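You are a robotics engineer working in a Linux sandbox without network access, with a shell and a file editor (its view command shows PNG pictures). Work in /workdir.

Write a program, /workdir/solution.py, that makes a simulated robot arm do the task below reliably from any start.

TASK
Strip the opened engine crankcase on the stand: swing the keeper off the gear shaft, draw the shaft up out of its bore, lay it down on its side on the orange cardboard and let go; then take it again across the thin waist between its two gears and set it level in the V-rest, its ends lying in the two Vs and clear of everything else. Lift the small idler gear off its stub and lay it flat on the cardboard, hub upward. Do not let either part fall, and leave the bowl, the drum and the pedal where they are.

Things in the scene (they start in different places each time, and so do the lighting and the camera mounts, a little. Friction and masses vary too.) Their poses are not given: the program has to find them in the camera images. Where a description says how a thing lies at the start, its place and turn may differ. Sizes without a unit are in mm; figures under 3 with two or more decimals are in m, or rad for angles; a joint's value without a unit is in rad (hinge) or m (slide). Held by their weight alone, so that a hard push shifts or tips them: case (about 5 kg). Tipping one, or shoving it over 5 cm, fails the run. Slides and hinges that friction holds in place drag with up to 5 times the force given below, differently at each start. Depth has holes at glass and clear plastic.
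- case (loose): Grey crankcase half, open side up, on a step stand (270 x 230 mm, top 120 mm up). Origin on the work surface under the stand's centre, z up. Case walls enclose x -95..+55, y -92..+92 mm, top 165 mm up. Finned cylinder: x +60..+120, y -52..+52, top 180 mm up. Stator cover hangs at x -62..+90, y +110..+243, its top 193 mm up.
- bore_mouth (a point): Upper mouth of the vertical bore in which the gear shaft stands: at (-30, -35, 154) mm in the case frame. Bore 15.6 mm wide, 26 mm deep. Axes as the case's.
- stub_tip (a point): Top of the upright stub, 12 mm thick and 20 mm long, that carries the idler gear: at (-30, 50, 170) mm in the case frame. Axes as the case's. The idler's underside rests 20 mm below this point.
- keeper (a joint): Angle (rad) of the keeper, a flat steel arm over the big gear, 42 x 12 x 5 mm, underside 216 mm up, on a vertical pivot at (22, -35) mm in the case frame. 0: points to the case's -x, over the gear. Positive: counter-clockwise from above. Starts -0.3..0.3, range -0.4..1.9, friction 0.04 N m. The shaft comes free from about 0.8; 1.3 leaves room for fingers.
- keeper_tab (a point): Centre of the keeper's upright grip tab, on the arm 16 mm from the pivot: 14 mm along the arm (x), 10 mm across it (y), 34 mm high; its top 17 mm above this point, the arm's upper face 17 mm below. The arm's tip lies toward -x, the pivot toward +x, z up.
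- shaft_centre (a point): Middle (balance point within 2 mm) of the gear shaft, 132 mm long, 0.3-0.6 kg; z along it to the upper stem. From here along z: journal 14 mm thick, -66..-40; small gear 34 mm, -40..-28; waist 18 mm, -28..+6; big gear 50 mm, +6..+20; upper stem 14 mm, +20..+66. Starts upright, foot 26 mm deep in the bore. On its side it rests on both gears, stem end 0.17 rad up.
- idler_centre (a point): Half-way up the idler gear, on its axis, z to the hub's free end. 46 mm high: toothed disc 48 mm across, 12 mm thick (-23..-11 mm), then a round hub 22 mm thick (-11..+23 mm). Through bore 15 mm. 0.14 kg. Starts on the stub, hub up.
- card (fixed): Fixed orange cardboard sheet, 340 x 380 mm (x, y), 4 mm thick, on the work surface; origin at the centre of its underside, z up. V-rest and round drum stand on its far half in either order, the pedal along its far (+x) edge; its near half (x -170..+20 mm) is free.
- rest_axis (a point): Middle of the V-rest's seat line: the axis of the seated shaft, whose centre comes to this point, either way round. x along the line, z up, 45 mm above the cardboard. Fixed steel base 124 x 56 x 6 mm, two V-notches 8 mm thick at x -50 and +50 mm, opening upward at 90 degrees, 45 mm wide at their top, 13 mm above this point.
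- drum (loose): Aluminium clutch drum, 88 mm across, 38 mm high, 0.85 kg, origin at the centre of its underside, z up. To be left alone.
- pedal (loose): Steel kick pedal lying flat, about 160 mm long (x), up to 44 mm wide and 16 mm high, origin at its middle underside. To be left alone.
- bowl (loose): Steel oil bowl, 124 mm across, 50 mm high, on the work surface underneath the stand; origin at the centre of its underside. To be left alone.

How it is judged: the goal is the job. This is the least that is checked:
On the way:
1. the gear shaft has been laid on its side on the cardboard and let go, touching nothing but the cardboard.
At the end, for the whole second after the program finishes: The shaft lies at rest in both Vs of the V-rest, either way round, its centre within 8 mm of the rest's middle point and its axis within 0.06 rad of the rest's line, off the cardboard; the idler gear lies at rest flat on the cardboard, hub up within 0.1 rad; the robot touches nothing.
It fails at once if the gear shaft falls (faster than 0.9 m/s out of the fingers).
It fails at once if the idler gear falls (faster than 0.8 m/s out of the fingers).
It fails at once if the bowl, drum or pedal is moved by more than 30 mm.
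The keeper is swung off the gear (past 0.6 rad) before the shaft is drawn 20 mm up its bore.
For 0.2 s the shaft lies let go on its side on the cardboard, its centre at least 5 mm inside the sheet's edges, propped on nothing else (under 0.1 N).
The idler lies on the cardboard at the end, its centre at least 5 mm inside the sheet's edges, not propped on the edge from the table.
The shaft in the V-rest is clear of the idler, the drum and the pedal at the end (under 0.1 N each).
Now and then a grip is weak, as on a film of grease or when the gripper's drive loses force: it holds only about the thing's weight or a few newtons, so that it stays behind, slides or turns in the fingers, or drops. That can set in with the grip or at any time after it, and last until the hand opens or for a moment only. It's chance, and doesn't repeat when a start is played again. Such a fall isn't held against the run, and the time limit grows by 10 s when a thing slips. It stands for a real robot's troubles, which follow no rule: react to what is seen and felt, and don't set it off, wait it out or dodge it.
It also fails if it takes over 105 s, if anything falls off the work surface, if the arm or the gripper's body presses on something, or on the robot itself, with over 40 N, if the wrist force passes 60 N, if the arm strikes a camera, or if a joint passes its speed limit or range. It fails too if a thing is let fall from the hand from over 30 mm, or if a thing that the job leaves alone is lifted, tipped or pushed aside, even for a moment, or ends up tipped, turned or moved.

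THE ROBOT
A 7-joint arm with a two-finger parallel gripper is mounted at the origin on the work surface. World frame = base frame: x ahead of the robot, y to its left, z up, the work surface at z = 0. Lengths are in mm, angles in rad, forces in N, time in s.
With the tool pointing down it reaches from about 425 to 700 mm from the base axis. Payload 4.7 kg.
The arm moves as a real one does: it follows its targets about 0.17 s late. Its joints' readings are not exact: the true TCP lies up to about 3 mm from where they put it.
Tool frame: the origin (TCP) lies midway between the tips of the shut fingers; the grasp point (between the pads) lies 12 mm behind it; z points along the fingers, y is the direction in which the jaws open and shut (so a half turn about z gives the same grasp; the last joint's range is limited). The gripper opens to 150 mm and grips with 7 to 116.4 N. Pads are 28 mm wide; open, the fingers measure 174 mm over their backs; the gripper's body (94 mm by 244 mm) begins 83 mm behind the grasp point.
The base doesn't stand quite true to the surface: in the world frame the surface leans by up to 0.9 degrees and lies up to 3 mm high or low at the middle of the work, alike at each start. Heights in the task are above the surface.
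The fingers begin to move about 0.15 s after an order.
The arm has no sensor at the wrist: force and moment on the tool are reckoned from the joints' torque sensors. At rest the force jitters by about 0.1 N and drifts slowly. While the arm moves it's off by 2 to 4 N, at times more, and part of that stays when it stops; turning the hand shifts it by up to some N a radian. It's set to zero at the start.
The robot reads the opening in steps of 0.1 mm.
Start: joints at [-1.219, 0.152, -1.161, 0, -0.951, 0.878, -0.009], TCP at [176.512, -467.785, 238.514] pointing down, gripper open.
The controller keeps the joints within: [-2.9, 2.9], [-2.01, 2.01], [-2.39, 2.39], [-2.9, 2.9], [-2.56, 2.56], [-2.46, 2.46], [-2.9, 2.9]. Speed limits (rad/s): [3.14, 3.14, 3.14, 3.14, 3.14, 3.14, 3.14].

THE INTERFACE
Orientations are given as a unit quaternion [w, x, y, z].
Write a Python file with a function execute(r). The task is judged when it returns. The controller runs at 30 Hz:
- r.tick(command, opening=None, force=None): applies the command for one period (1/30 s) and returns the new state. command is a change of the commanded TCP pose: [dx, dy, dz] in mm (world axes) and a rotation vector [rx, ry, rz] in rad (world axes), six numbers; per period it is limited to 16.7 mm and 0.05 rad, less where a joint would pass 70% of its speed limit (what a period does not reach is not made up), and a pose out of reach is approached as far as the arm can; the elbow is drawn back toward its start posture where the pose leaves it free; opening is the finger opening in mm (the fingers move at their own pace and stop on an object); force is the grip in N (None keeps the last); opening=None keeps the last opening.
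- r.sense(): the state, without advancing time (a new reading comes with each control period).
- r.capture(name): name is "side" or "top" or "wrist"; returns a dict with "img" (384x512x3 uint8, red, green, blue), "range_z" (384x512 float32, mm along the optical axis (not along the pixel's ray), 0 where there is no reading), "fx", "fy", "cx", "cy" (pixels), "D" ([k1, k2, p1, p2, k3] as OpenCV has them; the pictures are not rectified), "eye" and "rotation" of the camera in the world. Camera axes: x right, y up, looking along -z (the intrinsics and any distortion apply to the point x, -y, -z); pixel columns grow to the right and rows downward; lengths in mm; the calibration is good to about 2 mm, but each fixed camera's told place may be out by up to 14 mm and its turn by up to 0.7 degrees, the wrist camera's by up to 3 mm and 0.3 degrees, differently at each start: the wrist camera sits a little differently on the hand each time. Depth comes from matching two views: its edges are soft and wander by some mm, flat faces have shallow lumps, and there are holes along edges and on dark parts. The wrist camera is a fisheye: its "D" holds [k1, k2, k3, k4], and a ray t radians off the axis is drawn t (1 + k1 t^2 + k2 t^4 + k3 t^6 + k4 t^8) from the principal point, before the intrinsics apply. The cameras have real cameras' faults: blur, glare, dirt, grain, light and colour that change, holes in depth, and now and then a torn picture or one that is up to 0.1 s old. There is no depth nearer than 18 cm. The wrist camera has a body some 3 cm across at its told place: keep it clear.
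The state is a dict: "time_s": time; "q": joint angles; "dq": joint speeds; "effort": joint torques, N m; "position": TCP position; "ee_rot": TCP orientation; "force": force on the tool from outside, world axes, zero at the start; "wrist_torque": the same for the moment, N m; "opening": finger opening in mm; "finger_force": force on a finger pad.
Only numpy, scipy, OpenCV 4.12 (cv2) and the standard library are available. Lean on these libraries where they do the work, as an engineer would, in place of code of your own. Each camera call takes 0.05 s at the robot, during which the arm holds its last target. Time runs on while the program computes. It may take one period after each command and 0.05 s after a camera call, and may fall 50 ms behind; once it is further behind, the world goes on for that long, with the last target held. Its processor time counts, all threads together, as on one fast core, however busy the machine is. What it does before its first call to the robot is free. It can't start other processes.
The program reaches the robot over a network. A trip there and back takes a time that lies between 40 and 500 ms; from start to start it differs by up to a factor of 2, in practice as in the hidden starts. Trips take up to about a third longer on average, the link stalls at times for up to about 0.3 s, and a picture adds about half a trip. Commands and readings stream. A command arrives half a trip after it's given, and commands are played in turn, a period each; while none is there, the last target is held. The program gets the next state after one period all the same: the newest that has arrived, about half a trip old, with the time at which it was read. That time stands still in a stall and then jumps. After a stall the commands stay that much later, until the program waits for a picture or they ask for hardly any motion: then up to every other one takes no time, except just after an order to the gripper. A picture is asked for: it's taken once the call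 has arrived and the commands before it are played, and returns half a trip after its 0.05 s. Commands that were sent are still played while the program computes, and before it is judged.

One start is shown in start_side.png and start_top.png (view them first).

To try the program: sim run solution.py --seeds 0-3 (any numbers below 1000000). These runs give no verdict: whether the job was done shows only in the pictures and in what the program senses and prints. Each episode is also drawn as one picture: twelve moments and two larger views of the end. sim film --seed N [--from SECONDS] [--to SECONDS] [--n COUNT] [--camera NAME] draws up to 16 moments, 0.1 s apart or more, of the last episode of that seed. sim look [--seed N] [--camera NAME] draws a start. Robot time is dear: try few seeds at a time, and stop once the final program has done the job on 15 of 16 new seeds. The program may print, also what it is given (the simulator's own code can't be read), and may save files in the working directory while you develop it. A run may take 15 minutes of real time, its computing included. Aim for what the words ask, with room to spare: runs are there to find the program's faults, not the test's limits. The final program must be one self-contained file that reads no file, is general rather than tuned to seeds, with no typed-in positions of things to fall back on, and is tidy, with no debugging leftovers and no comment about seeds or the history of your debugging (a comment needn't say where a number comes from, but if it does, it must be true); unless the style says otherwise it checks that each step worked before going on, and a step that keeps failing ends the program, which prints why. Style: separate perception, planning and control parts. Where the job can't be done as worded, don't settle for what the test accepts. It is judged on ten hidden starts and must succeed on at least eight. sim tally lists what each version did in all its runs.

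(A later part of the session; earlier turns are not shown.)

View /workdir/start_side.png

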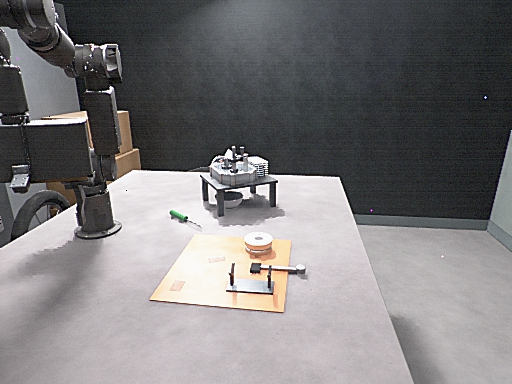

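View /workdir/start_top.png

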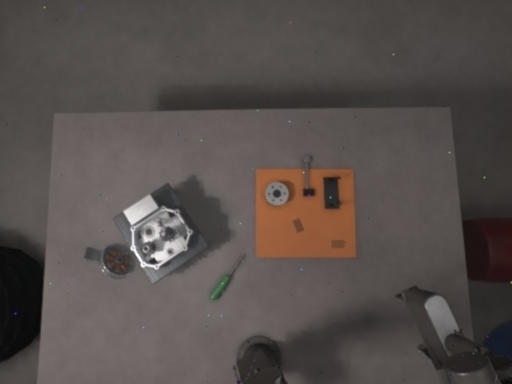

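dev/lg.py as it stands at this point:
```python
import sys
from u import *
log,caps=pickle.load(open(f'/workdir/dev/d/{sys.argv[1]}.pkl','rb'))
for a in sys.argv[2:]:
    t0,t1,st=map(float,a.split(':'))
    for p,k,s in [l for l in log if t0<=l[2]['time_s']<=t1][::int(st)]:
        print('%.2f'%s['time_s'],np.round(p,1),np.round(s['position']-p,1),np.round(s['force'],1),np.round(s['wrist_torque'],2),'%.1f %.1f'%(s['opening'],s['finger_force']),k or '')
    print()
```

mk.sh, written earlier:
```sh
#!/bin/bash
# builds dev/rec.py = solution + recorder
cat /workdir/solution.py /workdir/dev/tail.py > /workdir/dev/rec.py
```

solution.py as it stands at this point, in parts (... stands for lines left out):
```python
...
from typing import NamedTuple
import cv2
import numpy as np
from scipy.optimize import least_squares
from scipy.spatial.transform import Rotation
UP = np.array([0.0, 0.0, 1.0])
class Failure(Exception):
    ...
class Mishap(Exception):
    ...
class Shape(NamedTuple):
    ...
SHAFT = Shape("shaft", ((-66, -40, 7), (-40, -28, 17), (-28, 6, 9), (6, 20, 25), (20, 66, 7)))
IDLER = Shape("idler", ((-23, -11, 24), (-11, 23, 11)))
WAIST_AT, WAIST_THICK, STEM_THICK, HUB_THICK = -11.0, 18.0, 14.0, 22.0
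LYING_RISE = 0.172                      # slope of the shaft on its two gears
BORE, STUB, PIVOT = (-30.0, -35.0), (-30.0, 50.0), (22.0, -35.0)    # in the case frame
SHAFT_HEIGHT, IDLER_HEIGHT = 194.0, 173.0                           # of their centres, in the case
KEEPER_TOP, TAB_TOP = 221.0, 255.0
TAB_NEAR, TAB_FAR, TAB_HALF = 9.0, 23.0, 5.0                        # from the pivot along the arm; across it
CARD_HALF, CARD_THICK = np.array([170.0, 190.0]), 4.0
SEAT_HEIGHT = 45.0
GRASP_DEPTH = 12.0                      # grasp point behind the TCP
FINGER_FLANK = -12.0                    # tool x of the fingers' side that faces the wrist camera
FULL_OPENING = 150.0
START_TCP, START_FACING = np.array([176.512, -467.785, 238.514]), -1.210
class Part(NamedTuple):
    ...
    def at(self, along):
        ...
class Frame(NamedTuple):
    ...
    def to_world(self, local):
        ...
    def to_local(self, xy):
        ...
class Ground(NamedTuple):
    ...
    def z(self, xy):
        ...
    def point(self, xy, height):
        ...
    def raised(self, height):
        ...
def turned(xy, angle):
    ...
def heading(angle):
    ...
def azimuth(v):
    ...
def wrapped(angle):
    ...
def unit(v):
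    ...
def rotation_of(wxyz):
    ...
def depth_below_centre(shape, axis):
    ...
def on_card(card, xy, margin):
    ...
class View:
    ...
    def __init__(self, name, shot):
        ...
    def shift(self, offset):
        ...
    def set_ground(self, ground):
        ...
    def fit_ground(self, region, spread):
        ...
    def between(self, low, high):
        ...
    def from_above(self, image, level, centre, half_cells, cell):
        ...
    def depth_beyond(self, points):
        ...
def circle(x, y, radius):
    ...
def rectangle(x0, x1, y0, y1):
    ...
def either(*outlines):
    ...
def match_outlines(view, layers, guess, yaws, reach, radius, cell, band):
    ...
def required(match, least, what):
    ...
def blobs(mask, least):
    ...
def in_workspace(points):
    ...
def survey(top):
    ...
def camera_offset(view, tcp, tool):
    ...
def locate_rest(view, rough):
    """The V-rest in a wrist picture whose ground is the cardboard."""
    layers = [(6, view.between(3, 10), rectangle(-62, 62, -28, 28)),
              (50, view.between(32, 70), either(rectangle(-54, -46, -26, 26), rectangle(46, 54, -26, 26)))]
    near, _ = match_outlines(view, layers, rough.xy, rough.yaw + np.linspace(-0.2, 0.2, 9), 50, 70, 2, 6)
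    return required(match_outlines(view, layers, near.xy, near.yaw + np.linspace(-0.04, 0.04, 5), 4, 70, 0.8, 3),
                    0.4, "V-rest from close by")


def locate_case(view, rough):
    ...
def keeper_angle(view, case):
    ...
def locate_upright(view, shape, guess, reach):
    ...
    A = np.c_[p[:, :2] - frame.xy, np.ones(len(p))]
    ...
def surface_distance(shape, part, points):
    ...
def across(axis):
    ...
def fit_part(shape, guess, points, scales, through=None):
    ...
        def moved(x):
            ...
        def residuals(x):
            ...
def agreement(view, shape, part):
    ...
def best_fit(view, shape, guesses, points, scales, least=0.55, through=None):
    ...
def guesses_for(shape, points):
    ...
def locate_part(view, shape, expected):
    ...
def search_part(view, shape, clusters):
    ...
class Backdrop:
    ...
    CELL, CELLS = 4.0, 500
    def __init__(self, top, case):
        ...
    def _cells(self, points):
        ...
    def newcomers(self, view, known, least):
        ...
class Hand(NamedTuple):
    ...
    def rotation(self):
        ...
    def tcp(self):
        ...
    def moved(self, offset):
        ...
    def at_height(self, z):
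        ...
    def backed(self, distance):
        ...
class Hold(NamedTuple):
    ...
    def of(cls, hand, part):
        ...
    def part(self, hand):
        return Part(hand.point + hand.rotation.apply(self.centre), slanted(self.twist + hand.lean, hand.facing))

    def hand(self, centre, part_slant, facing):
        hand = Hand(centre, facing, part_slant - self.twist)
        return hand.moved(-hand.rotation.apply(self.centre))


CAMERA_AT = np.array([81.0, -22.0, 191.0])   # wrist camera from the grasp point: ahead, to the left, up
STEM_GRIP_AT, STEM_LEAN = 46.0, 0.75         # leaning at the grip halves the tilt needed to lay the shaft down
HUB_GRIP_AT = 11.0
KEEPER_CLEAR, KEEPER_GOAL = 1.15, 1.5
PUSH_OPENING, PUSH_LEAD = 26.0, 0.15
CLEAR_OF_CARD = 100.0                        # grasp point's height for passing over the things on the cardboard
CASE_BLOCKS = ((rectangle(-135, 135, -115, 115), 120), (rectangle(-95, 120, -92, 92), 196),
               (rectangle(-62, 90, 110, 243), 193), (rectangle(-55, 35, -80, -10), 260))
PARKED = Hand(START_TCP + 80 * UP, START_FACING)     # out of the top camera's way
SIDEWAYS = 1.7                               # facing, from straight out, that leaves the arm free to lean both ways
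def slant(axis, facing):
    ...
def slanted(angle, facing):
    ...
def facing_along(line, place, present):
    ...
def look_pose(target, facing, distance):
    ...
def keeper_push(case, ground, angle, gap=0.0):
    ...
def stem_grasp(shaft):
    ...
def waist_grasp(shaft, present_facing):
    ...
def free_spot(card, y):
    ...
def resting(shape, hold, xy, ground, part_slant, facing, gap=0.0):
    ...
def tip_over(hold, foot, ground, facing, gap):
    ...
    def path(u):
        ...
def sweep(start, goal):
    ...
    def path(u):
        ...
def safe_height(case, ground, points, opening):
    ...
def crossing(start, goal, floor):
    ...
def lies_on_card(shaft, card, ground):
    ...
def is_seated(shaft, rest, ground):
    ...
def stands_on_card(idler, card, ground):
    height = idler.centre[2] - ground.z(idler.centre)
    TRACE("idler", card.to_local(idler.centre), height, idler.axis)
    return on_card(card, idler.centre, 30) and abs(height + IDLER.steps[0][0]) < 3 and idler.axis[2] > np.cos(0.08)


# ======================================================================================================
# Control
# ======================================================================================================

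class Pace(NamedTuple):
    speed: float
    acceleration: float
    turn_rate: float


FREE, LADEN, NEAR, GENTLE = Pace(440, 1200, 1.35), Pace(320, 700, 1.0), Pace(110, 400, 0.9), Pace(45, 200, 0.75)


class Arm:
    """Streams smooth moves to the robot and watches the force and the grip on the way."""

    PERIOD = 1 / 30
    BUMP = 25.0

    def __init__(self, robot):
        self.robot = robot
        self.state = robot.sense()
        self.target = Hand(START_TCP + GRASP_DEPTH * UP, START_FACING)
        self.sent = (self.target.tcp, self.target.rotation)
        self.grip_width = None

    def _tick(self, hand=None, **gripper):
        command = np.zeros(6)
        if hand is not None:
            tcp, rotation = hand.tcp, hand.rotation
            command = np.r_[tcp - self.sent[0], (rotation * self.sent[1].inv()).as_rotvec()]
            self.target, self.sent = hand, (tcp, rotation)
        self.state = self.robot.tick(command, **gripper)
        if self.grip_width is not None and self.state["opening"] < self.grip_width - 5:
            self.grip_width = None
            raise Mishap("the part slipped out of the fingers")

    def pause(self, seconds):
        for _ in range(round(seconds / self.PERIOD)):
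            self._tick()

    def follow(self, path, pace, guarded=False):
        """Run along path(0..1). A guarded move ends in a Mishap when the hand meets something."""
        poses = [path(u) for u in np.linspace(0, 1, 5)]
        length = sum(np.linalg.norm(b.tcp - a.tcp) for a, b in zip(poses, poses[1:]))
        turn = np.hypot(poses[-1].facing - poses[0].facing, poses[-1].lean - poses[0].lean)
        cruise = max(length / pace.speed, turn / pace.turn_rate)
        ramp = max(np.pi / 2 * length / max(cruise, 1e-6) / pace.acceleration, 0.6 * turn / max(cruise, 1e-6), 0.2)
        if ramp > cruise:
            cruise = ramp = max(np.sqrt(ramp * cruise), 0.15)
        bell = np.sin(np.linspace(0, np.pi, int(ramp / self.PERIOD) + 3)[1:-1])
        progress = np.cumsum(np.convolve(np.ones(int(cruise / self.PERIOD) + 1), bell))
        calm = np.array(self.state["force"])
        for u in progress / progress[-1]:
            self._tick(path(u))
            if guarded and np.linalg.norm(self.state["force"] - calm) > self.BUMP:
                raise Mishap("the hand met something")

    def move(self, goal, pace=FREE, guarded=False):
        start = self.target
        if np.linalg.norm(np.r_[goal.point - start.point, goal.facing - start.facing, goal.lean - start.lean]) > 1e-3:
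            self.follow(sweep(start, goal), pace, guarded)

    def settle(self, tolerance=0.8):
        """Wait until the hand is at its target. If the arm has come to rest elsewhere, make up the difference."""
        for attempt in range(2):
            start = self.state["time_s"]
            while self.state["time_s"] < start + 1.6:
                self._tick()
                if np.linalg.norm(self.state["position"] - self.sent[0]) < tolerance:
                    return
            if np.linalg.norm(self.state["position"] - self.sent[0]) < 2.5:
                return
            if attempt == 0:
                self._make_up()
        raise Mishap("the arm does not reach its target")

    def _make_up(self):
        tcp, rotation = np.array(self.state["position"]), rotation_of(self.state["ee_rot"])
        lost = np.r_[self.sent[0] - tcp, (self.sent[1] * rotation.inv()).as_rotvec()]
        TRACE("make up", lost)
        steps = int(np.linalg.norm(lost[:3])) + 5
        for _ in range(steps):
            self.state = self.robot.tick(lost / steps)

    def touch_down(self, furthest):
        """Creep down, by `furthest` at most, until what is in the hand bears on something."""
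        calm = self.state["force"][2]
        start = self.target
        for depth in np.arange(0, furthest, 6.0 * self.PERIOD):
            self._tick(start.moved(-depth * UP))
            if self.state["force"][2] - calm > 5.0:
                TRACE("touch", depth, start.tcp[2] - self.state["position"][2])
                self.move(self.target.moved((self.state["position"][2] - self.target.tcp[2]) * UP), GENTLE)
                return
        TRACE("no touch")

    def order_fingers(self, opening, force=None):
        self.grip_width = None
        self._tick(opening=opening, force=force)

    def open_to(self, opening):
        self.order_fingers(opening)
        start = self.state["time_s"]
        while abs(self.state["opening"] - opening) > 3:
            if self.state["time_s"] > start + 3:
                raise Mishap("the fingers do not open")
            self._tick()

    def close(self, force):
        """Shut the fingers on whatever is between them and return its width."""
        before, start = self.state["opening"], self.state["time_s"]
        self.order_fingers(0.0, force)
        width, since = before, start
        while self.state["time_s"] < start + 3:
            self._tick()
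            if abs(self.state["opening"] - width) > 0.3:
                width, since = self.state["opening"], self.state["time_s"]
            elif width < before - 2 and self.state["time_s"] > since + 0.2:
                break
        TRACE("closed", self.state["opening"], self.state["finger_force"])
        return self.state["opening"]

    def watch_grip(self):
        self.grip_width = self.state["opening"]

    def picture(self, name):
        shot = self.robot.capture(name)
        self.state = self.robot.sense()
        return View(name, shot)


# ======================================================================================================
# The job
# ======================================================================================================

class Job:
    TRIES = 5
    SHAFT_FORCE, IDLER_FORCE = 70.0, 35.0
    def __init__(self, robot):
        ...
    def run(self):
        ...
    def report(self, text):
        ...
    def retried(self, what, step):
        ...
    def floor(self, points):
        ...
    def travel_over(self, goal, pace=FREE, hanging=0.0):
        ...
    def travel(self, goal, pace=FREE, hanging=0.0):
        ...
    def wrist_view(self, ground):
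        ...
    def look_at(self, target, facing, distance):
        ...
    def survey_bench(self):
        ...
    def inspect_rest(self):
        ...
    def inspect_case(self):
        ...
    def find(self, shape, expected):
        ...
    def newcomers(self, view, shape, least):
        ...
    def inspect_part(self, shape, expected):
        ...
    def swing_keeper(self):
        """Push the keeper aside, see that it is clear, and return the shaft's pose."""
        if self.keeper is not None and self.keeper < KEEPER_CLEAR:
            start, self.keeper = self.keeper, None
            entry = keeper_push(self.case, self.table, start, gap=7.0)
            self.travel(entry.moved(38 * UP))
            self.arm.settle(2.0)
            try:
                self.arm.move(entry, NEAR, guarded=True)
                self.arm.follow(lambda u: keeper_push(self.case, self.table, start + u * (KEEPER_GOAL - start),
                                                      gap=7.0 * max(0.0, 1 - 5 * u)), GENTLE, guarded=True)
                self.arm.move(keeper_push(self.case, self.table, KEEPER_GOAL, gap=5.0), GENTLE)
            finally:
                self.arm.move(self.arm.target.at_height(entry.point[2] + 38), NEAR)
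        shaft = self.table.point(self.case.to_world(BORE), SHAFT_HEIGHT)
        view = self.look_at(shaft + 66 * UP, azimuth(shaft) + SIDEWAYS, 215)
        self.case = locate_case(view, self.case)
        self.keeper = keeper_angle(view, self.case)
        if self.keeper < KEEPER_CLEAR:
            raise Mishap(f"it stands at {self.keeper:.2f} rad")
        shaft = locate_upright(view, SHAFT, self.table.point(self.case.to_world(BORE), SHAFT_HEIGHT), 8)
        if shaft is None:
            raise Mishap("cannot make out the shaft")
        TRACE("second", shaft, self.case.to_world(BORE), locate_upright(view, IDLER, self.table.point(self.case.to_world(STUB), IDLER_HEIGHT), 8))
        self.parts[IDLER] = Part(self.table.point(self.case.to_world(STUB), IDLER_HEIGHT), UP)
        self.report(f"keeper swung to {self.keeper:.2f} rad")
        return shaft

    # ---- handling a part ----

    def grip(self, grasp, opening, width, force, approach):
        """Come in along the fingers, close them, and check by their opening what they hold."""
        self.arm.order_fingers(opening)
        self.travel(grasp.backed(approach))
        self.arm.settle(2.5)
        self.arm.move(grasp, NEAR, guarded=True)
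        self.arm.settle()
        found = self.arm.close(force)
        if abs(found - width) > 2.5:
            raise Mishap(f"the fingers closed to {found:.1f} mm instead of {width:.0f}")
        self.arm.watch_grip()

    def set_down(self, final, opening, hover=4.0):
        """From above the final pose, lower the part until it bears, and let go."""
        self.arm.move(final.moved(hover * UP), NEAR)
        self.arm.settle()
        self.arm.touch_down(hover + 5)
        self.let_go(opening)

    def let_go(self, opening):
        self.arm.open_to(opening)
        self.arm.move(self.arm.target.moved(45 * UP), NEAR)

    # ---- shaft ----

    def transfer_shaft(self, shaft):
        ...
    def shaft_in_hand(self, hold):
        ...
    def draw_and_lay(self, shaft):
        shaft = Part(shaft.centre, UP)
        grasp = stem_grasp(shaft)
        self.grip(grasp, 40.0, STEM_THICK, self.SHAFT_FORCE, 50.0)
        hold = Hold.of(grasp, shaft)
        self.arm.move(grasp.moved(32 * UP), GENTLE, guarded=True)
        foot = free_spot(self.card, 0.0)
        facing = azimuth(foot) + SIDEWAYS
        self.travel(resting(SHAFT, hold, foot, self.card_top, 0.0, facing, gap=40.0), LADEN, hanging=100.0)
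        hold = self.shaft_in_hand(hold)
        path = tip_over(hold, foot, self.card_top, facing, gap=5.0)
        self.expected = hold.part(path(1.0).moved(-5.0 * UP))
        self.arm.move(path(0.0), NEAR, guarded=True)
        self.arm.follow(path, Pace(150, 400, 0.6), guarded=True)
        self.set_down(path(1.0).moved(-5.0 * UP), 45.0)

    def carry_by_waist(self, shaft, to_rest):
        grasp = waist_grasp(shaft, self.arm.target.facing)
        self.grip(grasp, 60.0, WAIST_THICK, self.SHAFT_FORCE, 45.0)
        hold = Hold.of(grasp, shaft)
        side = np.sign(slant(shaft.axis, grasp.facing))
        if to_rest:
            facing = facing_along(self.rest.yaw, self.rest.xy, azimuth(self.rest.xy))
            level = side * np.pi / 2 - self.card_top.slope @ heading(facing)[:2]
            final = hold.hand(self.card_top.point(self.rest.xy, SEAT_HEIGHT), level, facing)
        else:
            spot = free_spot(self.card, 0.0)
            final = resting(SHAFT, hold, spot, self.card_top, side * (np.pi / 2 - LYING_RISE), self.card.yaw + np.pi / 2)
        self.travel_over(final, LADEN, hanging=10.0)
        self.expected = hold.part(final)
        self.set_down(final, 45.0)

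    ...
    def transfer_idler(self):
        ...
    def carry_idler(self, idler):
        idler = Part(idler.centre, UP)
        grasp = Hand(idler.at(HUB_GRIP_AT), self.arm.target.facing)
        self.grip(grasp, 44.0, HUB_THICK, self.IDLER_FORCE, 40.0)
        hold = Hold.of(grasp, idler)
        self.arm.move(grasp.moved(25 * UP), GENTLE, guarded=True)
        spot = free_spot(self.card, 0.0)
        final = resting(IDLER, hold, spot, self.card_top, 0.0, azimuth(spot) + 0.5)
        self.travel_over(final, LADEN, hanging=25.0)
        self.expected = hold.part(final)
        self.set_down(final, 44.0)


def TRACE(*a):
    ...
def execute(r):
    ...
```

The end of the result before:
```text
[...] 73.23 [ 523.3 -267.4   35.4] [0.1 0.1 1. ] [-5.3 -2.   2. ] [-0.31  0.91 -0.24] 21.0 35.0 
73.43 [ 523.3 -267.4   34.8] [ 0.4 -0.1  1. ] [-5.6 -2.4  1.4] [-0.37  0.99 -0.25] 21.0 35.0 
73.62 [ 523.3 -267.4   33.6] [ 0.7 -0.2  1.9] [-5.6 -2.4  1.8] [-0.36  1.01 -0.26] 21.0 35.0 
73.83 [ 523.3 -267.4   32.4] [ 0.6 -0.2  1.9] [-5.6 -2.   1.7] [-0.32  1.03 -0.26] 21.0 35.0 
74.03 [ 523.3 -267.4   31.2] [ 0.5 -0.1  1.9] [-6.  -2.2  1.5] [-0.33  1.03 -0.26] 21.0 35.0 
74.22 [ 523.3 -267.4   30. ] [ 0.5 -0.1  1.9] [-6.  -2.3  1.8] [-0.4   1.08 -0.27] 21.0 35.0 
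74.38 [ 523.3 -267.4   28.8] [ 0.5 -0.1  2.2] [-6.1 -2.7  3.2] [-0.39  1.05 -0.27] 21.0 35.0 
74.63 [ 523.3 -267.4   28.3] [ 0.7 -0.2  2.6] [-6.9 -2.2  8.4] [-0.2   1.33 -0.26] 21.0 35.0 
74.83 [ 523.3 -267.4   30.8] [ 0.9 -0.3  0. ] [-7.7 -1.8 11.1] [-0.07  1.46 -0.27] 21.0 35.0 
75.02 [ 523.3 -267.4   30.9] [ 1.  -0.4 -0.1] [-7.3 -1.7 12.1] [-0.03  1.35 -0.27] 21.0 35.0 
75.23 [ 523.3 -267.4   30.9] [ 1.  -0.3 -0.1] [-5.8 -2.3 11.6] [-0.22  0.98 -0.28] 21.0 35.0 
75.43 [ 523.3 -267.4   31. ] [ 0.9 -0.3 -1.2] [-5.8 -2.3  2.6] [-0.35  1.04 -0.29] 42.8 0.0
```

```bash
cd /workdir && cat > dev/ed.py <<'E'
class Ed:
    def __init__(e): e.s=open('/workdir/solution.py').read()
    def between(e,a,b,new):
        assert e.s.count(a)==1,(a,e.s.count(a))
        i=e.s.index(a);j=e.s.index(b,i);e.s=e.s[:i]+new+e.s[j:]
    def rep(e,a,b):
        assert e.s.count(a)==1,(a,e.s.count(a));e.s=e.s.replace(a,b)
    def save(e): open('/workdir/solution.py','w').write(e.s)
E
cat > dev/p2.py <<'E'
from ed import Ed
e=Ed()
e.rep('[81.0, -22.0, 191.0]','[81.0, 22.0, 191.0]')
e.rep('= 1.15, 1.5','= 1.15, 1.55')
e.rep('0.4, "V-rest from close by"','0.25, "V-rest from close by"')
e.rep('= 70.0, 35.0','= 100.0, 50.0')
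e.rep('''                self.arm.move(keeper_push(self.case, self.table, KEEPER_GOAL, gap=5.0), GENTLE)
''','''                self.arm.pause(0.2)
                self.arm.move(keeper_push(self.case, self.table, KEEPER_GOAL, gap=6.0), GENTLE)
''')
e.between('    def grip(self','    def let_go','''    def pick(self, grasp, opening, width, force, approach, lift):
        """Come in along the fingers, close them on a part of this width, and lift it clear of its seat."""
        self.arm.order_fingers(opening)
        self.travel(grasp.backed(approach))
        self.arm.settle(2.5)
        self.arm.move(grasp, NEAR, guarded=True)
        self.arm.settle()
        for _ in range(3):
            found = self.arm.close(force)
            if abs(found - width) > 3:
                raise Mishap(f"the fingers closed to {found:.1f} mm instead of {width:.0f}")
            if self.arm.grips_with(force):
                break
            self.report("the grip is weak: taking hold again")
            self.arm.open_to(width + 12)
        else:
            raise Mishap("the grip stays weak")
        self.arm.watch_grip()
        self.arm.move(grasp.moved(lift * UP), GENTLE, guarded=True)

    def set_down(self, final, opening):
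        """From above the final pose, lower the part until it bears, and let go."""
        if self.arm.target.point[2] > final.point[2] + 90:
            self.arm.move(final.moved(35 * UP), LADEN)
        self.arm.move(final.moved(3.5 * UP), NEAR)
        self.arm.settle()
        self.arm.touch_down(9.0)
        self.let_go(opening)

''')
e.rep('''    def watch_grip(self):''','''    def grips_with(self, force):
        return self.state["finger_force"] > 0.7 * force

    def watch_grip(self):''')
e.rep('''        self.grip(grasp, 40.0, STEM_THICK, self.SHAFT_FORCE, 50.0)
        hold = Hold.of(grasp, shaft)
        self.arm.move(grasp.moved(32 * UP), GENTLE, guarded=True)
''','''        self.pick(grasp, 40.0, STEM_THICK, self.SHAFT_FORCE, approach=50.0, lift=32.0)
        hold = Hold.of(grasp, shaft)
''')
e.rep('self.grip(grasp, 60.0, WAIST_THICK, self.SHAFT_FORCE, 45.0)','self.pick(grasp, 60.0, WAIST_THICK, self.SHAFT_FORCE, approach=45.0, lift=12.0)')
e.rep('''        self.grip(grasp, 44.0, HUB_THICK, self.IDLER_FORCE, 40.0)
        hold = Hold.of(grasp, idler)
        self.arm.move(grasp.moved(25 * UP), GENTLE, guarded=True)
''','''        self.pick(grasp, 44.0, HUB_THICK, self.IDLER_FORCE, approach=40.0, lift=24.0)
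        hold = Hold.of(grasp, idler)
''')
e.rep('gap=5.0)\n        self.expected = hold.part(path(1.0).moved(-5.0 * UP))','gap=7.0)\n        self.expected = hold.part(path(1.0).moved(-7.0 * UP))')
e.rep('self.set_down(path(1.0).moved(-5.0 * UP)','self.set_down(path(1.0).moved(-7.0 * UP)')
e.rep('Pace(150, 400, 0.6)','Pace(150, 400, 0.55)')
e.save()
E
python3 dev/p2.py && dev/mk.sh && rm dev/d/*.txt; cat > dev/go.sh <<'E'
#!/bin/bash
cd /workdir; dev/mk.sh; sim run dev/rec.py --seeds $1 > dev/out.txt; cat dev/out.txt
awk '/^seed [0-9]+:/{s=$2; sub(":","",s)} /key /{print s,$2}' dev/out.txt | while read s k; do mv dev/d/$k.pkl dev/d/s$s.pkl; mv dev/d/$k.txt dev/d/s$s.txt; done
E
chmod +x dev/go.sh; time dev/go.sh 1-4; tail -n 100 dev/d/s[1-4].txt | grep -v '>>' | cut -c1-230
```

```text
seed 1: ran (66.98 s, 0.65 s of it while the program computed)
  peaks (forces smoothed over 0.04 s; joint_speed as a share of its limit): {'wrist_N': 12.21, 'joint_speed': 0.33}
  printed:
     14.1 s  keeper swung to 1.40 rad
     35.2 s  shaft lies on the cardboard
     47.8 s  shaft is seated in the V-rest
     65.5 s  idler lies on the cardboard
    done
    key 4355_166
seed 2: ran (69.89 s, 0.65 s of it while the program computed)
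  peaks (forces smoothed over 0.04 s; joint_speed as a share of its limit): {'wrist_N': 14.44, 'joint_speed': 0.35}
  printed:
     15.1 s  keeper swung to 1.17 rad
     36.1 s  shaft lies on the cardboard
     49.8 s  shaft is seated in the V-rest
     68.5 s  idler lies on the cardboard
    done
    key 4541_298
seed 3: ran (73.03 s, 0.78 s of it while the program computed)
  peaks (forces smoothed over 0.04 s; joint_speed as a share of its limit): {'wrist_N': 18.34, 'joint_speed': 0.36}
  printed:
     13.0 s  swing the keeper: it stands at 0.93 rad
     19.8 s  keeper swung to 1.25 rad
     39.9 s  shaft lies on the cardboard
     52.2 s  shaft is seated in the V-rest
     59.5 s  the grip is weak: taking hold again
     71.6 s  idler lies on the cardboard
    done
    key 4662_135
seed 4: ran (81.75 s, 0.92 s of it while the program computed)
  peaks (forces smoothed over 0.04 s; joint_speed as a share of its limit): {'wrist_N': 12.99, 'joint_speed': 0.45}
  printed:
     14.1 s  swing the keeper: it stands at 0.87 rad
     22.1 s  swing the keeper: it stands at 1.01 rad
     29.8 s  keeper swung to 1.24 rad
     50.2 s  shaft lies on the cardboard
     62.6 s  shaft is seated in the V-rest
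     80.3 s  idler lies on the cardboard
    done
    key 4382_24
seed 1 drawn, picture: /workdir/pics/film_6_1.png
seed 2 drawn, picture: /workdir/pics/film_6_2.png
seed 3 drawn, picture: /workdir/pics/film_6_3.png
seed 4 drawn, picture: /workdir/pics/film_6_4.png
4 run
==> dev/d/s1.txt <==
  0.15 c0 cardboard Frame(xy=([ 599.166, -100.076]), yaw=(-0.02010626911725486)) 0.891
  0.15 c0 V-rest Frame(xy=([ 666.675, -206.471]), yaw=(0.007423548325009355)) 0.902
  0.15 c0 case Frame(xy=([614.638, 307.188]), yaw=(0.0025977358396562216)) 0.863
  2.79 c1 fingers 76.896 -73.325 -11.617 134
  2.79 c1 V-rest from close by Frame(xy=([ 674.334, -227.278]), yaw=(0.0030774641051390453)) 0.578
  2.79 c1 ground Ground(slope=([-0.019, -0.003]), offset=(18.02221378348107)) [  7.66  -20.807   0.   ] [-0.383 -1.785  0.   ]
  6.05 c2 case from close by Frame(xy=([622.851, 287.884]), yaw=(-0.004973080903705723)) 0.439
  6.05 c2 keeper Frame(xy=([645.122, 253.885]), yaw=(0.0516203319143544)) 0.564
  6.05 c2 keeper angle 0.057 Ground(slope=([-0.019, -0.003]), offset=(13.865518864610145))
  6.05 c2 upright shaft Frame(xy=([593.909, 253.405]), yaw=(0.0)) 0.557 975
  6.05 c2 first shaft Part(centre=([593.909, 253.405, 196.765]), axis=([0.022, 0.006, 1.   ])) [592.677 253.034]
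  6.05 c2 upright idler Frame(xy=([593.428, 336.779]), yaw=(0.0)) 0.582 441
  6.05 c2 first idler Part(centre=([593.428, 336.779, 175.484]), axis=([ 0.033, -0.009,  0.999])) [593.1   338.033]
 14.08 c3 case from close by Frame(xy=([624.853, 286.486]), yaw=(0.0005840003796187161)) 0.508
 14.08 c3 keeper Frame(xy=([645.455, 252.76 ]), yaw=(1.4039654026918695)) 0.519
 14.08 c3 upright shaft Frame(xy=([595.136, 252.12 ]), yaw=(0.0)) 0.624 1443
 14.08 c3 upright idler Frame(xy=([594.801, 335.527]), yaw=(0.0)) 0.599 436
 14.08 c3 second Part(centre=([595.136, 252.12 , 196.91 ]), axis=([0.017, 0.016, 1.   ])) [594.874 251.468] Part(centre=([594.801, 335.527, 175.354]), axis=([ 0.017, -0.012,  1.   ]))
 19.48 c3 closed 12.772 100.000
 25.43 c4 fit shaft Part(centre=([ 517.247, -118.85 ,  117.329]), axis=([-0.002, -0.002,  1.   ])) 0.315 0.006
 25.43 c4 fit shaft Part(centre=([ 517.248, -118.846,  117.33 ]), axis=([-0.002, -0.002,  1.   ])) 0.315 0.006
 25.43 c4 fit shaft Part(centre=([ 519.351, -110.815,   83.562]), axis=([-0.029, -0.113,  0.993])) 0.076 0.479
 25.43 c4 hold Hold(centre=([-31.355,   0.   ,  33.658]), twist=(-0.75)) Hold(centre=([-29.753,  -0.   ,  31.554]), twist=(-0.7522626704292557))
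 31.48 c4 touch 8.600 5.410
 35.23 c5 fit shaft Part(centre=([ 516.114, -185.009,   30.126]), axis=([-0.059, -0.985,  0.161])) 0.789 0.010
 35.23 c5 seat [-158.09    42.756] 21.248 0.998
 38.53 c5 closed 16.789 99.996
 44.63 c5 touch 6.800 3.857
 47.79 c6 fit shaft Part(centre=([ 673.917, -226.838,   50.223]), axis=([-1.   , -0.008,  0.013])) 0.847 0.007
 47.79 c6 seat [-0.416  0.442] 44.178 0.007
 51.23 c7 upright idler Frame(xy=([592.558, 337.915]), yaw=(0.0)) 0.634 618
 51.23 c7 idler [-23.489 458.418] 169.120 [0.016 0.002 1.   ]
 54.64 c7 closed 20.806 49.998
 62.43 c7 touch 7.600 5.250
 65.54 c8 upright idler Frame(xy=([ 517.719, -118.371]), yaw=(0.0)) 0.637 731
 65.54 c8 idler [-89.139   0.72 ] 21.363 [0.021 0.005 1.   ]

==> dev/d/s2.txt <==
  0.17 c0 cardboard Frame(xy=([ 637.875, -208.529]), yaw=(-0.10871874088003891)) 0.879
  0.17 c0 V-rest Frame(xy=([ 718.462, -111.45 ]), yaw=(-0.3617906284682797)) 0.927
  0.17 c0 case Frame(xy=([580.998, 308.506]), yaw=(-0.11312206649797124)) 0.840
  3.08 c1 fingers 74.136 -76.139 -10.553 143
  3.08 c1 V-rest from close by Frame(xy=([ 702.465, -115.561]), yaw=(-0.3768948069515078)) 0.502
  3.08 c1 ground Ground(slope=([-0.016, -0.003]), offset=(15.653098693437173)) [-15.996  -4.111   0.   ] [-1.447  1.002  0.   ]
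  6.24 c2 case from close by Frame(xy=([566.725, 303.826]), yaw=(-0.12909031463559015)) 0.429
  6.24 c2 keeper Frame(xy=([584.655, 266.554]), yaw=(-0.07312583863222627)) 0.579
  6.24 c2 keeper angle 0.056 Ground(slope=([-0.016, -0.003]), offset=(11.378628334350182))
  6.24 c2 upright shaft Frame(xy=([533.723, 273.583]), yaw=(0.0)) 0.584 995
  6.24 c2 first shaft Part(centre=([533.723, 273.583, 196.462]), axis=([0.023, 0.01 , 1.   ])) [532.469 272.98 ]
  6.24 c2 upright idler Frame(xy=([543.706, 355.915]), yaw=(0.0)) 0.546 447
  6.24 c2 first idler Part(centre=([543.706, 355.915, 174.47 ]), axis=([ 0.038, -0.012,  0.999])) [543.411 357.272]
 15.07 c3 case from close by Frame(xy=([568.793, 303.52 ]), yaw=(-0.12064073851666382)) 0.494
 15.07 c3 keeper Frame(xy=([584.42 , 268.126]), yaw=(1.0543591723123178)) 0.518
 15.07 c3 upright shaft Frame(xy=([534.805, 272.531]), yaw=(0.0)) 0.634 1450
 15.07 c3 upright idler Frame(xy=([544.564, 355.85 ]), yaw=(0.0)) 0.608 455
 15.07 c3 second Part(centre=([534.805, 272.531, 196.457]), axis=([0.014, 0.006, 1.   ])) [534.798 272.384] Part(centre=([544.564, 355.85 , 174.795]), axis=([ 0.01 , -0.011,  1.   ]))
 20.03 c3 closed 12.772 99.998
 26.38 c4 fit shaft Part(centre=([ 532.304, -204.368,  117.353]), axis=([0.   , 0.003, 1.   ])) 0.385 0.008
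 26.38 c4 fit shaft Part(centre=([ 532.314, -204.365,  117.367]), axis=([0.   , 0.003, 1.   ])) 0.385 0.008
 26.38 c4 fit shaft Part(centre=([ 531.925, -195.589,   83.508]), axis=([ 0.012, -0.093,  0.996])) 0.070 0.442
 26.38 c4 hold Hold(centre=([-31.355,   0.   ,  33.658]), twist=(-0.75)) Hold(centre=([-27.7  ,  -0.   ,  31.902]), twist=(-0.7473469899013647))
 32.48 c4 no touch
 36.07 c5 fit shaft Part(centre=([ 523.597, -267.206,   29.082]), axis=([-0.199, -0.967,  0.159])) 0.854 0.003
 36.07 c5 seat [-110.503 -206.832] 21.147 0.986
 39.62 c5 closed 16.789 99.987
 46.53 c5 touch 7.000 3.552
 49.79 c6 fit shaft Part(centre=([ 702.248, -114.813,   48.985]), axis=([-0.928,  0.371,  0.011])) 0.840 0.007
 49.79 c6 seat [-0.477  0.615] 44.496 0.005
 53.09 c7 upright idler Frame(xy=([542.941, 357.445]), yaw=(0.0)) 0.629 620
 53.09 c7 idler [-140.328  558.153] 169.361 [ 0.013 -0.006  1.   ]
 56.90 c7 closed 21.115 49.998
 65.20 c7 touch 8.000 4.873
 68.45 c8 upright idler Frame(xy=([ 532.748, -202.875]), yaw=(0.0)) 0.646 752
 68.45 c8 idler [-89.664   0.036] 21.278 [0.025 0.005 1.   ]

==> dev/d/s3.txt <==
  0.15 c0 cardboard Frame(xy=([ 539.031, -136.705]), yaw=(-0.07929472661885693)) 0.924
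  0.15 c0 V-rest Frame(xy=([613.5 , -38.43]), yaw=(-0.052226630929397055)) 0.757
  0.15 c0 case Frame(xy=([584.374, 261.079]), yaw=(0.3403986113642038)) 0.801
  2.92 c1 fingers 74.584 -75.597 -12.958 71
  2.92 c1 V-rest from close by Frame(xy=([611.506, -29.034]), yaw=(-0.07431893963578128)) 0.510
  2.92 c1 ground Ground(slope=([-0.018,  0.003]), offset=(18.834537540955836)) [-1.994  9.395  0.   ] [0.958 0.507 0.   ]
  5.67 c2 case from close by Frame(xy=([579.401, 267.972]), yaw=(0.3167163410481798)) 0.411
  5.67 c2 keeper Frame(xy=([612.245, 241.714]), yaw=(0.4528348853405949)) 0.576
  5.67 c2 keeper angle 0.136 Ground(slope=([-0.018,  0.003]), offset=(12.290261541886622))
  5.67 c2 upright shaft Frame(xy=([563.978, 226.014]), yaw=(0.0)) 0.463 867
  5.67 c2 first shaft Part(centre=([563.978, 226.014, 198.099]), axis=([0.025, 0.008, 1.   ])) [561.794 225.37 ]
  5.67 c2 upright idler Frame(xy=([535.796, 305.157]), yaw=(0.0)) 0.567 414
  5.67 c2 first idler Part(centre=([535.796, 305.157, 177.245]), axis=([ 0.04 , -0.007,  0.999])) [535.321 306.142]
 12.99 c3 case from close by Frame(xy=([581.03 , 266.129]), yaw=(0.32440405547289947)) 0.519
 12.99 c3 keeper Frame(xy=([612.777, 241.134]), yaw=(1.258283807934429)) 0.550
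 19.81 c4 case from close by Frame(xy=([581.071, 266.027]), yaw=(0.323778227736825)) 0.522
 19.81 c4 keeper Frame(xy=([612.637, 240.858]), yaw=(1.570853526335297)) 0.573
 19.81 c4 upright shaft Frame(xy=([564.717, 224.248]), yaw=(0.0)) 0.603 1378
 19.81 c4 upright idler Frame(xy=([537.387, 302.569]), yaw=(0.0)) 0.533 426
 19.81 c4 second Part(centre=([564.717, 224.248, 198.341]), axis=([0.02 , 0.012, 1.   ])) [563.765 223.301] Part(centre=([537.387, 302.569, 177.006]), axis=([0.004, 0.012, 1.   ]))
 24.24 c4 closed 12.772 99.989
 30.18 c5 fit shaft Part(centre=([ 447.54 , -119.957,  119.029]), axis=([-0.002, -0.007,  1.   ])) 0.288 0.009
 30.18 c5 fit shaft Part(centre=([ 447.523, -119.952,  119.032]), axis=([-0.002, -0.007,  1.   ])) 0.294 0.006
 30.18 c5 fit shaft Part(centre=([ 450.164, -111.807,   85.229]), axis=([-0.04 , -0.111,  0.993])) 0.067 0.485
 30.18 c5 hold Hold(centre=([-31.355,   0.   ,  33.658]), twist=(-0.75)) Hold(centre=([-29.771,  -0.   ,  31.586]), twist=(-0.7568031427690064))
 36.13 c5 touch 8.400 5.272
 39.88 c6 fit shaft Part(centre=([ 434.027, -183.418,   32.212]), axis=([-0.17 , -0.972,  0.164])) 0.816 0.007
 39.88 c6 seat [-165.526 -167.136] 21.724 0.995
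 43.18 c6 closed 16.789 100.000
 49.08 c6 touch 6.200 3.692
 52.24 c7 fit shaft Part(centre=([610.418, -28.991,  51.944]), axis=([-0.997,  0.074,  0.016])) 0.810 0.017
 52.24 c7 seat [-1.088 -0.037] 44.171 0.003
 55.70 c8 upright idler Frame(xy=([535.329, 305.797]), yaw=(0.0)) 0.624 839
 55.70 c8 idler [-36.01 431.61] 167.005 [0.016 0.004 1.   ]
 59.49 c8 closed 21.115 5.769
 60.47 c8 closed 20.806 49.998
 68.33 c8 touch 8.400 5.050
 71.60 c9 upright idler Frame(xy=([ 447.94 , -120.053]), yaw=(0.0)) 0.627 704
 71.60 c9 idler [-89.391   0.176] 21.343 [ 0.02  -0.002  1.   ]

==> dev/d/s4.txt <==
  0.13 c0 cardboard Frame(xy=([ 539.384, -223.692]), yaw=(-0.08707132934962324)) 0.899
  0.13 c0 V-rest Frame(xy=([ 607.379, -328.132]), yaw=(-0.10646827417609472)) 0.875
  0.13 c0 case Frame(xy=([628.062, 167.255]), yaw=(-0.39445039497874146)) 0.848
  2.66 c1 fingers 74.492 -75.528 -13.484 129
  2.66 c1 V-rest from close by Frame(xy=([ 616.009, -330.095]), yaw=(-0.09518135979150459)) 0.574
  2.66 c1 ground Ground(slope=([-0.018,  0.   ]), offset=(15.20058521914574)) [ 8.63  -1.964  0.   ] [1.484 0.518 0.   ]
  5.99 c2 case from close by Frame(xy=([632.598, 165.212]), yaw=(-0.3939108878056185)) 0.384
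  5.99 c2 keeper Frame(xy=([640.658, 125.421]), yaw=(-0.2514922177616233)) 0.572
  5.99 c2 keeper angle 0.142 Ground(slope=([-0.018,  0.   ]), offset=(10.805384608984912))
  5.99 c2 upright shaft Frame(xy=([593.762, 144.602]), yaw=(0.0)) 0.388 851
  5.99 c2 first shaft Part(centre=([593.762, 144.602, 194.88 ]), axis=([0.017, 0.009, 1.   ])) [591.462 144.406]
  5.99 c2 upright idler Frame(xy=([623.801, 221.667]), yaw=(0.0)) 0.537 454
  5.99 c2 first idler Part(centre=([623.801, 221.667, 173.164]), axis=([ 0.035, -0.023,  0.999])) [624.085 222.897]
 14.07 c3 case from close by Frame(xy=([633.187, 163.015]), yaw=(-0.38032252873038014)) 0.473
 14.07 c3 keeper Frame(xy=([640.839, 124.349]), yaw=(0.4847783189342089)) 0.601
 22.14 c4 case from close by Frame(xy=([633.319, 162.497]), yaw=(-0.38175828236136383)) 0.473
 22.14 c4 keeper Frame(xy=([642.696, 122.006]), yaw=(0.6303946187550125)) 0.448
 29.84 c5 case from close by Frame(xy=([633.235, 162.643]), yaw=(-0.37758154303315355)) 0.473
 29.84 c5 keeper Frame(xy=([640.399, 123.998]), yaw=(0.8632841154672305)) 0.481
 29.84 c5 upright shaft Frame(xy=([593.656, 142.47 ]), yaw=(0.0)) 0.605 1364
 29.84 c5 upright idler Frame(xy=([623.545, 219.293]), yaw=(0.0)) 0.602 453
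 29.84 c5 second Part(centre=([593.656, 142.47 , 194.843]), axis=([ 0.015, -0.001,  1.   ])) [592.445 141.169] Part(centre=([623.545, 219.293, 172.765]), axis=([ 0.004, -0.008,  1.   ]))
 34.35 c5 closed 12.772 99.999
 40.37 c6 fit shaft Part(centre=([ 458.731, -220.719,  117.079]), axis=([-0.003,  0.019,  1.   ])) 0.317 0.000
 40.37 c6 fit shaft Part(centre=([ 460.123, -214.914,  101.962]), axis=([-0.034, -0.07 ,  0.997])) 0.111 0.456
 40.37 c6 fit shaft Part(centre=([ 461.048, -212.988,   83.361]), axis=([-0.032, -0.068,  0.997])) 0.055 0.488
 40.37 c6 hold Hold(centre=([-31.355,   0.   ,  33.658]), twist=(-0.75)) Hold(centre=([-26.704,  -0.   ,  32.526]), twist=(-0.7331920621719906))
 46.38 c6 touch 7.200 3.397
 50.23 c7 fit shaft Part(centre=([ 440.892, -282.079,   28.976]), axis=([-0.287, -0.943,  0.165])) 0.738 0.037
 50.23 c7 seat [-178.888   31.157] 21.615 0.980
 53.59 c7 closed 16.789 99.990
 59.45 c7 touch 5.800 3.238
 62.62 c8 fit shaft Part(centre=([ 615.868, -330.044,   48.775]), axis=([-0.994,  0.107,  0.019])) 0.769 0.017
 62.62 c8 seat [-0.146  0.038] 44.499 0.013
 65.99 c9 upright idler Frame(xy=([622.83 , 222.902]), yaw=(0.0)) 0.635 605
 65.99 c9 idler [ 35.525 453.364] 168.672 [0.021 0.016 1.   ]
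 69.22 c9 closed 20.806 49.988
 77.19 c9 touch 7.200 4.775
 80.31 c10 upright idler Frame(xy=([ 459.286, -217.183]), yaw=(0.0)) 0.646 752
 80.31 c10 idler [-89.129   0.725] 21.463 [ 0.015 -0.004  1.   ]

real	1m35.998s
user	0m0.039s
sys	0m0.031s
```

```bash
cd /workdir && python3 dev/lg.py s4 8.5:12.7:4 17:21:4; python3 dev/lg.py s1 9:12.5:5; sim film --seed 4 --from 8.5 --to 13 --n 8 --camera top
```

```text
8.51 [623.6 126.8 234.9] [0.3 2.7 0.8] [4.  0.8 3.1] [ 0.12 -0.59 -0.06] 26.0 0.0 
8.64 [623.5 123.8 234.9] [0.3 5.3 0.4] [ 4.3 -0.6  3.4] [-0.03 -0.63 -0.12] 26.0 0.0 
8.78 [623.9 119.9 234.9] [-0.5  8.7  0.2] [ 3.9 -0.6  3.2] [-0.07 -0.57 -0.13] 26.0 0.0 
8.90 [624.8 116.6 234.9] [-1.8 10.9  0.2] [ 4.4 -0.7  4.3] [-0.06 -0.72 -0.18] 26.0 0.0 
9.03 [625.6 115.2 234.9] [-2.6 10.5  0.3] [ 4.  -0.4  2.8] [-0.06 -0.56 -0.15] 26.0 0.0 
9.17 [626.6 113.9 234.9] [-3.   9.2  0.3] [3.7 0.4 4.3] [ 0.14 -0.6  -0.11] 26.0 0.0 
9.31 [627.7 112.7 234.8] [-2.8  9.9  0.3] [2.8 4.3 3.4] [ 1.11 -0.38 -0.15] 26.1 2.5 
9.43 [628.9 111.6 234.8] [-2.8 11.3  0.4] [2.2 8.4 3.7] [ 1.91 -0.24 -0.13] 26.1 3.8 
9.57 [630.2 110.6 234.8] [-3.5 11.7  0.4] [3.  7.2 3.9] [ 1.82 -0.38 -0.23] 26.1 3.8 
9.70 [631.6 109.8 234.8] [-4.6 11.4  0.4] [3.6 8.  4.1] [ 1.86 -0.39 -0.28] 26.1 3.7 
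9.84 [633.1 109.1 234.8] [-5.7 10.8  0.4] [4.2 8.2 4.7] [ 1.88 -0.51 -0.32] 26.1 3.3 
9.97 [634.7 108.5 234.7] [-6.8 10.2  0.4] [4.7 8.4 4.6] [ 1.88 -0.59 -0.37] 26.1 3.0 
10.11 [636.3 108.1 234.7] [-7.8  9.6  0.4] [3.5 8.3 3.9] [ 1.82 -0.37 -0.3 ] 26.1 2.7 
10.24 [637.9 107.9 234.7] [-8.7  9.1  0.4] [1.7 8.9 4.9] [ 1.88 -0.03 -0.3 ] 26.1 2.9 
10.37 [639.1 107.8 234.6] [-9.2  8.7  0.4] [0.1 7.9 6.4] [ 1.79  0.33 -0.28] 26.1 3.2 
10.49 [639.7 107.8 234.6] [-9.1  8.4  0.4] [-1.   7.4  8.1] [ 1.79  0.65 -0.28] 26.1 3.5 
10.64 [639.8 107.8 234.6] [-8.6  8.   0.4] [-1.6  7.8  7.1] [ 1.67  0.8  -0.31] 26.1 3.8 
10.78 [639.8 107.8 234.6] [-8.3  7.8  0.3] [-2.8  7.3  7.1] [ 1.56  0.98 -0.27] 26.1 3.8 
10.90 [639.2 108.  234.6] [-7.7  7.5  0.3] [-2.9  7.8  7.2] [ 1.62  0.98 -0.31] 26.1 3.8 
11.04 [636.4 108.7 234.7] [-4.9  6.7  0.3] [-2.8  7.7  7. ] [ 1.61  0.93 -0.31] 26.1 3.8 
11.18 [634.2 109.3 234.7] [-2.6  6.1  0.2] [-2.4  7.7  7.1] [ 1.61  0.95 -0.32] 26.1 3.8 
11.31 [634.  109.4 235.1] [-2.4  6.1 -0. ] [-1.1  8.   4.8] [ 1.66  0.64 -0.31] 26.1 3.2 
11.43 [634.  109.4 239.3] [-2.5  6.  -4.1] [-0.2  8.2  4.6] [ 1.71  0.36 -0.33] 26.1 2.6 
11.57 [634.  109.4 249.1] [ -2.5   6.  -13.9] [0.6 8.2 3.5] [ 1.73  0.19 -0.32] 26.1 2.3 
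11.70 [634.  109.4 261.4] [ -3.1   5.  -25.3] [ 4.2  2.9 -0.3] [ 0.46 -0.6  -0.31] 26.1 0.4 
11.84 [634.  109.4 270. ] [ -3.2   3.5 -18.8] [4.4 1.9 2.4] [ 0.26 -0.6  -0.33] 26.1 0.5 
11.97 [634.  109.4 272.8] [ -1.2   2.2 -10.3] [5.4 2.2 2.2] [ 0.29 -0.78 -0.32] 26.0 0.0 
12.10 [634.  109.4 275. ] [-0.4  0.8 -5.4] [6.1 1.3 2.4] [ 0.15 -0.95 -0.36] 26.0 0.0 
12.23 [634.  109.4 281.2] [-0.2  0.2 -8.9] [5.9 2.6 1.6] [ 0.32 -0.92 -0.36] 26.0 0.0 
12.37 [634.  109.3 282.1] [-0.4 -0.  -6.9] [6.2 2.6 2.5] [ 0.39 -0.92 -0.39] 26.0 0.0 
12.51 [634.2 108.3 282.1] [-0.1  1.1 -1.5] [6.4 2.3 2.6] [ 0.31 -0.95 -0.38] 26.0 0.0 
12.64 [634.9 105.4 282.1] [-0.9  4.  -0.3] [5.4 2.8 2.2] [ 0.38 -0.85 -0.36] 26.0 0.0 

17.01 [626.3 114.8 246.3] [ 0.2 -0.2 21.5] [3.6 0.3 4.7] [ 0.11 -0.57 -0.19] 26.0 0.0 
17.13 [626.3 114.8 237.8] [ 0.2 -0.3 21.2] [ 3.7 -0.6  4.5] [ 0.06 -0.55 -0.17] 26.0 0.0 
17.27 [626.3 114.8 235. ] [-0.2  0.1 11.9] [ 4.6 -0.3  3. ] [ 0.01 -0.69 -0.24] 26.0 0.0 
17.40 [626.5 114.5 234.9] [-0.5  0.4  4.2] [5.6 0.5 3.4] [ 0.13 -0.85 -0.29] 26.0 0.0 
17.54 [627.9 112.7 234.8] [-1.7  2.2  0.9] [5.6 0.8 3.5] [ 0.2  -0.86 -0.28] 26.0 0.0 
17.68 [631.2 109.  234.8] [-4.6  5.7  0.6] [6.1 1.  3.9] [ 0.25 -0.92 -0.3 ] 26.0 0.0 
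17.81 [633.4 107.3 234.7] [-6.6  5.5  0.6] [5.9 1.5 3.7] [ 0.26 -0.86 -0.3 ] 26.0 0.0 
17.94 [634.9 106.7 234.7] [-6.3  3.6  0.2] [3.3 5.8 5. ] [ 1.41 -0.35 -0.28] 26.1 2.5 
18.07 [636.5 106.2 234.7] [-7.   4.5  0.3] [2.5 7.1 5. ] [ 1.63 -0.24 -0.28] 26.1 2.8 
18.20 [638.1 105.9 234.7] [-7.6  4.4  0.3] [3.1 6.2 5.1] [ 1.52 -0.27 -0.32] 26.1 2.7 
18.33 [639.6 105.7 234.6] [-7.9  4.1  0.3] [3.7 6.6 4.3] [ 1.49 -0.33 -0.4 ] 26.1 2.7 
18.47 [640.7 105.7 234.6] [-7.8  3.7  0.3] [1.6 7.7 5.3] [ 1.67  0.04 -0.32] 26.1 2.7 
18.60 [641.1 105.7 234.6] [-7.   3.4  0.3] [0.8 6.5 5.4] [ 1.45  0.19 -0.31] 26.1 2.7 
18.73 [641.1 105.7 234.6] [-6.2  3.2  0.2] [-0.3  7.1  5.9] [ 1.53  0.39 -0.28] 26.1 2.6 
18.88 [641.1 105.7 234.6] [-5.8  3.   0.2] [-0.2  7.1  6.6] [ 1.53  0.37 -0.3 ] 26.1 2.6 
19.01 [640.  106.  234.6] [-4.6  2.7  0.2] [-0.1  6.6  6.4] [ 1.46  0.38 -0.3 ] 26.1 2.6 
19.13 [637.  106.8 234.7] [-1.5  1.9  0.2] [-0.3  6.6  5.9] [ 1.42  0.38 -0.29] 26.1 2.5 
19.27 [635.4 107.2 234.7] [0.2 1.5 0.1] [-0.1  6.3  6.4] [ 1.42  0.38 -0.29] 26.1 2.5 
19.40 [635.3 107.2 235.6] [ 0.2  1.4 -0.6] [1.1 6.2 4.8] [ 1.34  0.1  -0.29] 26.1 1.9 
19.53 [635.3 107.2 241.2] [-0.1  0.9 -6.4] [2.6 3.5 4.5] [ 0.69 -0.26 -0.28] 26.1 0.9 
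19.68 [635.3 107.2 252.2] [ -0.1   0.8 -17.3] [3.3 3.8 3.6] [ 0.77 -0.38 -0.3 ] 26.1 0.8 
19.81 [635.3 107.2 264. ] [ -1.5   0.  -24.9] [4.  1.8 0.3] [ 0.27 -0.63 -0.27] 26.0 0.0 
19.94 [635.3 107.2 271.1] [ -1.1  -0.4 -16.8] [4.6 3.5 3.6] [ 0.53 -0.67 -0.31] 26.0 0.0 
20.07 [635.3 107.2 272.9] [-1.1 -0.6 -8.8] [5.3 1.1 2.2] [ 0.1  -0.81 -0.3 ] 26.0 0.0 
20.21 [635.3 107.2 276.6] [-0.3 -0.6 -6.1] [4.8 1.7 2.9] [ 0.23 -0.73 -0.29] 26.0 0.0 
20.33 [635.3 107.2 281.9] [-0.3 -0.6 -9.4] [5.5 1.6 2.1] [ 0.2  -0.85 -0.33] 26.0 0.0 
20.48 [635.4 107.  282.1] [-0.3 -0.4 -5.5] [6.2 2.6 2.1] [ 0.36 -0.93 -0.39] 26.0 0.0 
20.61 [635.7 105.5 282.1] [-0.1  1.1 -1. ] [5.4 1.6 3. ] [ 0.23 -0.85 -0.33] 26.0 0.0 
20.73 [636.4 102.  282.1] [-1.   4.6 -0.3] [5.1 1.6 2.4] [ 0.22 -0.78 -0.32] 26.0 0.0 
20.88 [637.6  96.5 282.1] [-2.1 10.2 -0.1] [5.  1.4 2.8] [ 0.2  -0.74 -0.29] 26.0 0.0 
21.00 [638.9  89.7 282. ] [-3.  15.1 -0.1] [3.5 3.2 2.8] [ 0.5  -0.51 -0.26] 26.0 0.0 

9.01 [632.  242.3 236.5] [-3.4  8.5  0.3] [0.9 5.1 3.1] [ 0.13 -0.01 -0.43] 26.0 0.0 
9.17 [633.9 240.1 236.5] [-3.9  6.7  0.2] [0.9 3.8 3.6] [ 0.05  0.04 -0.36] 26.0 0.0 
9.33 [635.6 238.8 236.4] [-4.5  5.3  0.3] [-0.8  9.   3.2] [ 0.76  0.27 -0.54] 26.1 1.5 
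9.51 [637.4 237.8 236.4] [-5.1  4.2  0.3] [0.1 7.8 2.9] [ 0.66  0.14 -0.46] 26.1 1.2 
9.67 [639.3 237.  236.4] [-5.6  3.7  0.4] [0.1 8.3 2.9] [ 0.65  0.14 -0.46] 26.1 1.1 
9.83 [641.3 236.5 236.3] [-6.1  3.2  0.4] [-2.2  7.8  3.2] [ 0.63  0.25 -0.5 ] 26.1 1.1 
10.01 [643.3 236.2 236.3] [-6.6  2.7  0.4] [-2.2  7.6  2.3] [ 0.67  0.19 -0.45] 26.1 1.0 
10.17 [645.4 236.1 236.2] [-7.1  2.1  0.4] [-1.4  7.7  3.9] [ 0.6   0.24 -0.38] 26.1 0.9 
10.33 [647.5 236.4 236.2] [-7.7  1.5  0.4] [-3.2  7.6  3.1] [ 0.57  0.39 -0.43] 26.1 1.0 
10.51 [649.5 236.8 236.2] [-8.   0.8  0.4] [-3.3  8.   4.5] [ 0.39  0.58 -0.37] 26.1 1.3 
10.67 [650.8 237.3 236.1] [-7.8  0.3  0.4] [-5.   6.3  3.9] [ 0.27  0.73 -0.36] 26.1 1.5 
10.83 [651.2 237.5 236.1] [-6.8  0.1  0.4] [-5.   5.   4.5] [-0.    0.84 -0.26] 26.1 1.7 
11.00 [651.2 237.5 236.1] [-5.9  0.1  0.4] [-6.   4.2  3.8] [-0.16  0.94 -0.25] 26.1 2.0 
11.18 [650.7 237.4 236.1] [-3.2 -0.8  0.3] [-6.6  3.3  4.9] [-0.42  1.09 -0.26] 26.1 2.4 
11.33 [647.1 237.  236.2] [ 1.9 -1.3  0.3] [-5.6  3.4  3.7] [-0.22  0.76 -0.28] 26.1 1.7 
11.50 [645.3 236.7 236.2] [ 4.  -1.1  0.2] [-6.1  1.7  5.2] [-0.6   0.99 -0.24] 26.1 2.2 
11.68 [645.3 236.7 239.2] [ 5.  -1.7 -2.8] [-3.4  4.1  3.3] [ 0.    0.34 -0.26] 26.1 0.7 
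11.84 [645.3 236.7 250.7] [  3.8  -1.5 -14.3] [-2.3  3.6  2.2] [ 0.11  0.03 -0.26] 26.0 0.0 
12.01 [645.3 236.7 265.7] [ -1.   -1.3 -24.8] [-1.5  4.1 -1. ] [ 0.15  0.01 -0.19] 26.0 0.0 
12.17 [645.3 236.7 273.6] [ -1.3  -0.  -14.3] [-1.7  4.9  1.8] [ 0.2  -0.   -0.22] 26.0 0.0 
12.34 [645.3 236.7 275.4] [-1.3  1.2 -4. ] [-2.2  4.6  3.5] [ 0.08  0.03 -0.27] 26.0 0.0 

picture: /workdir/pics/part_0_4.png
```

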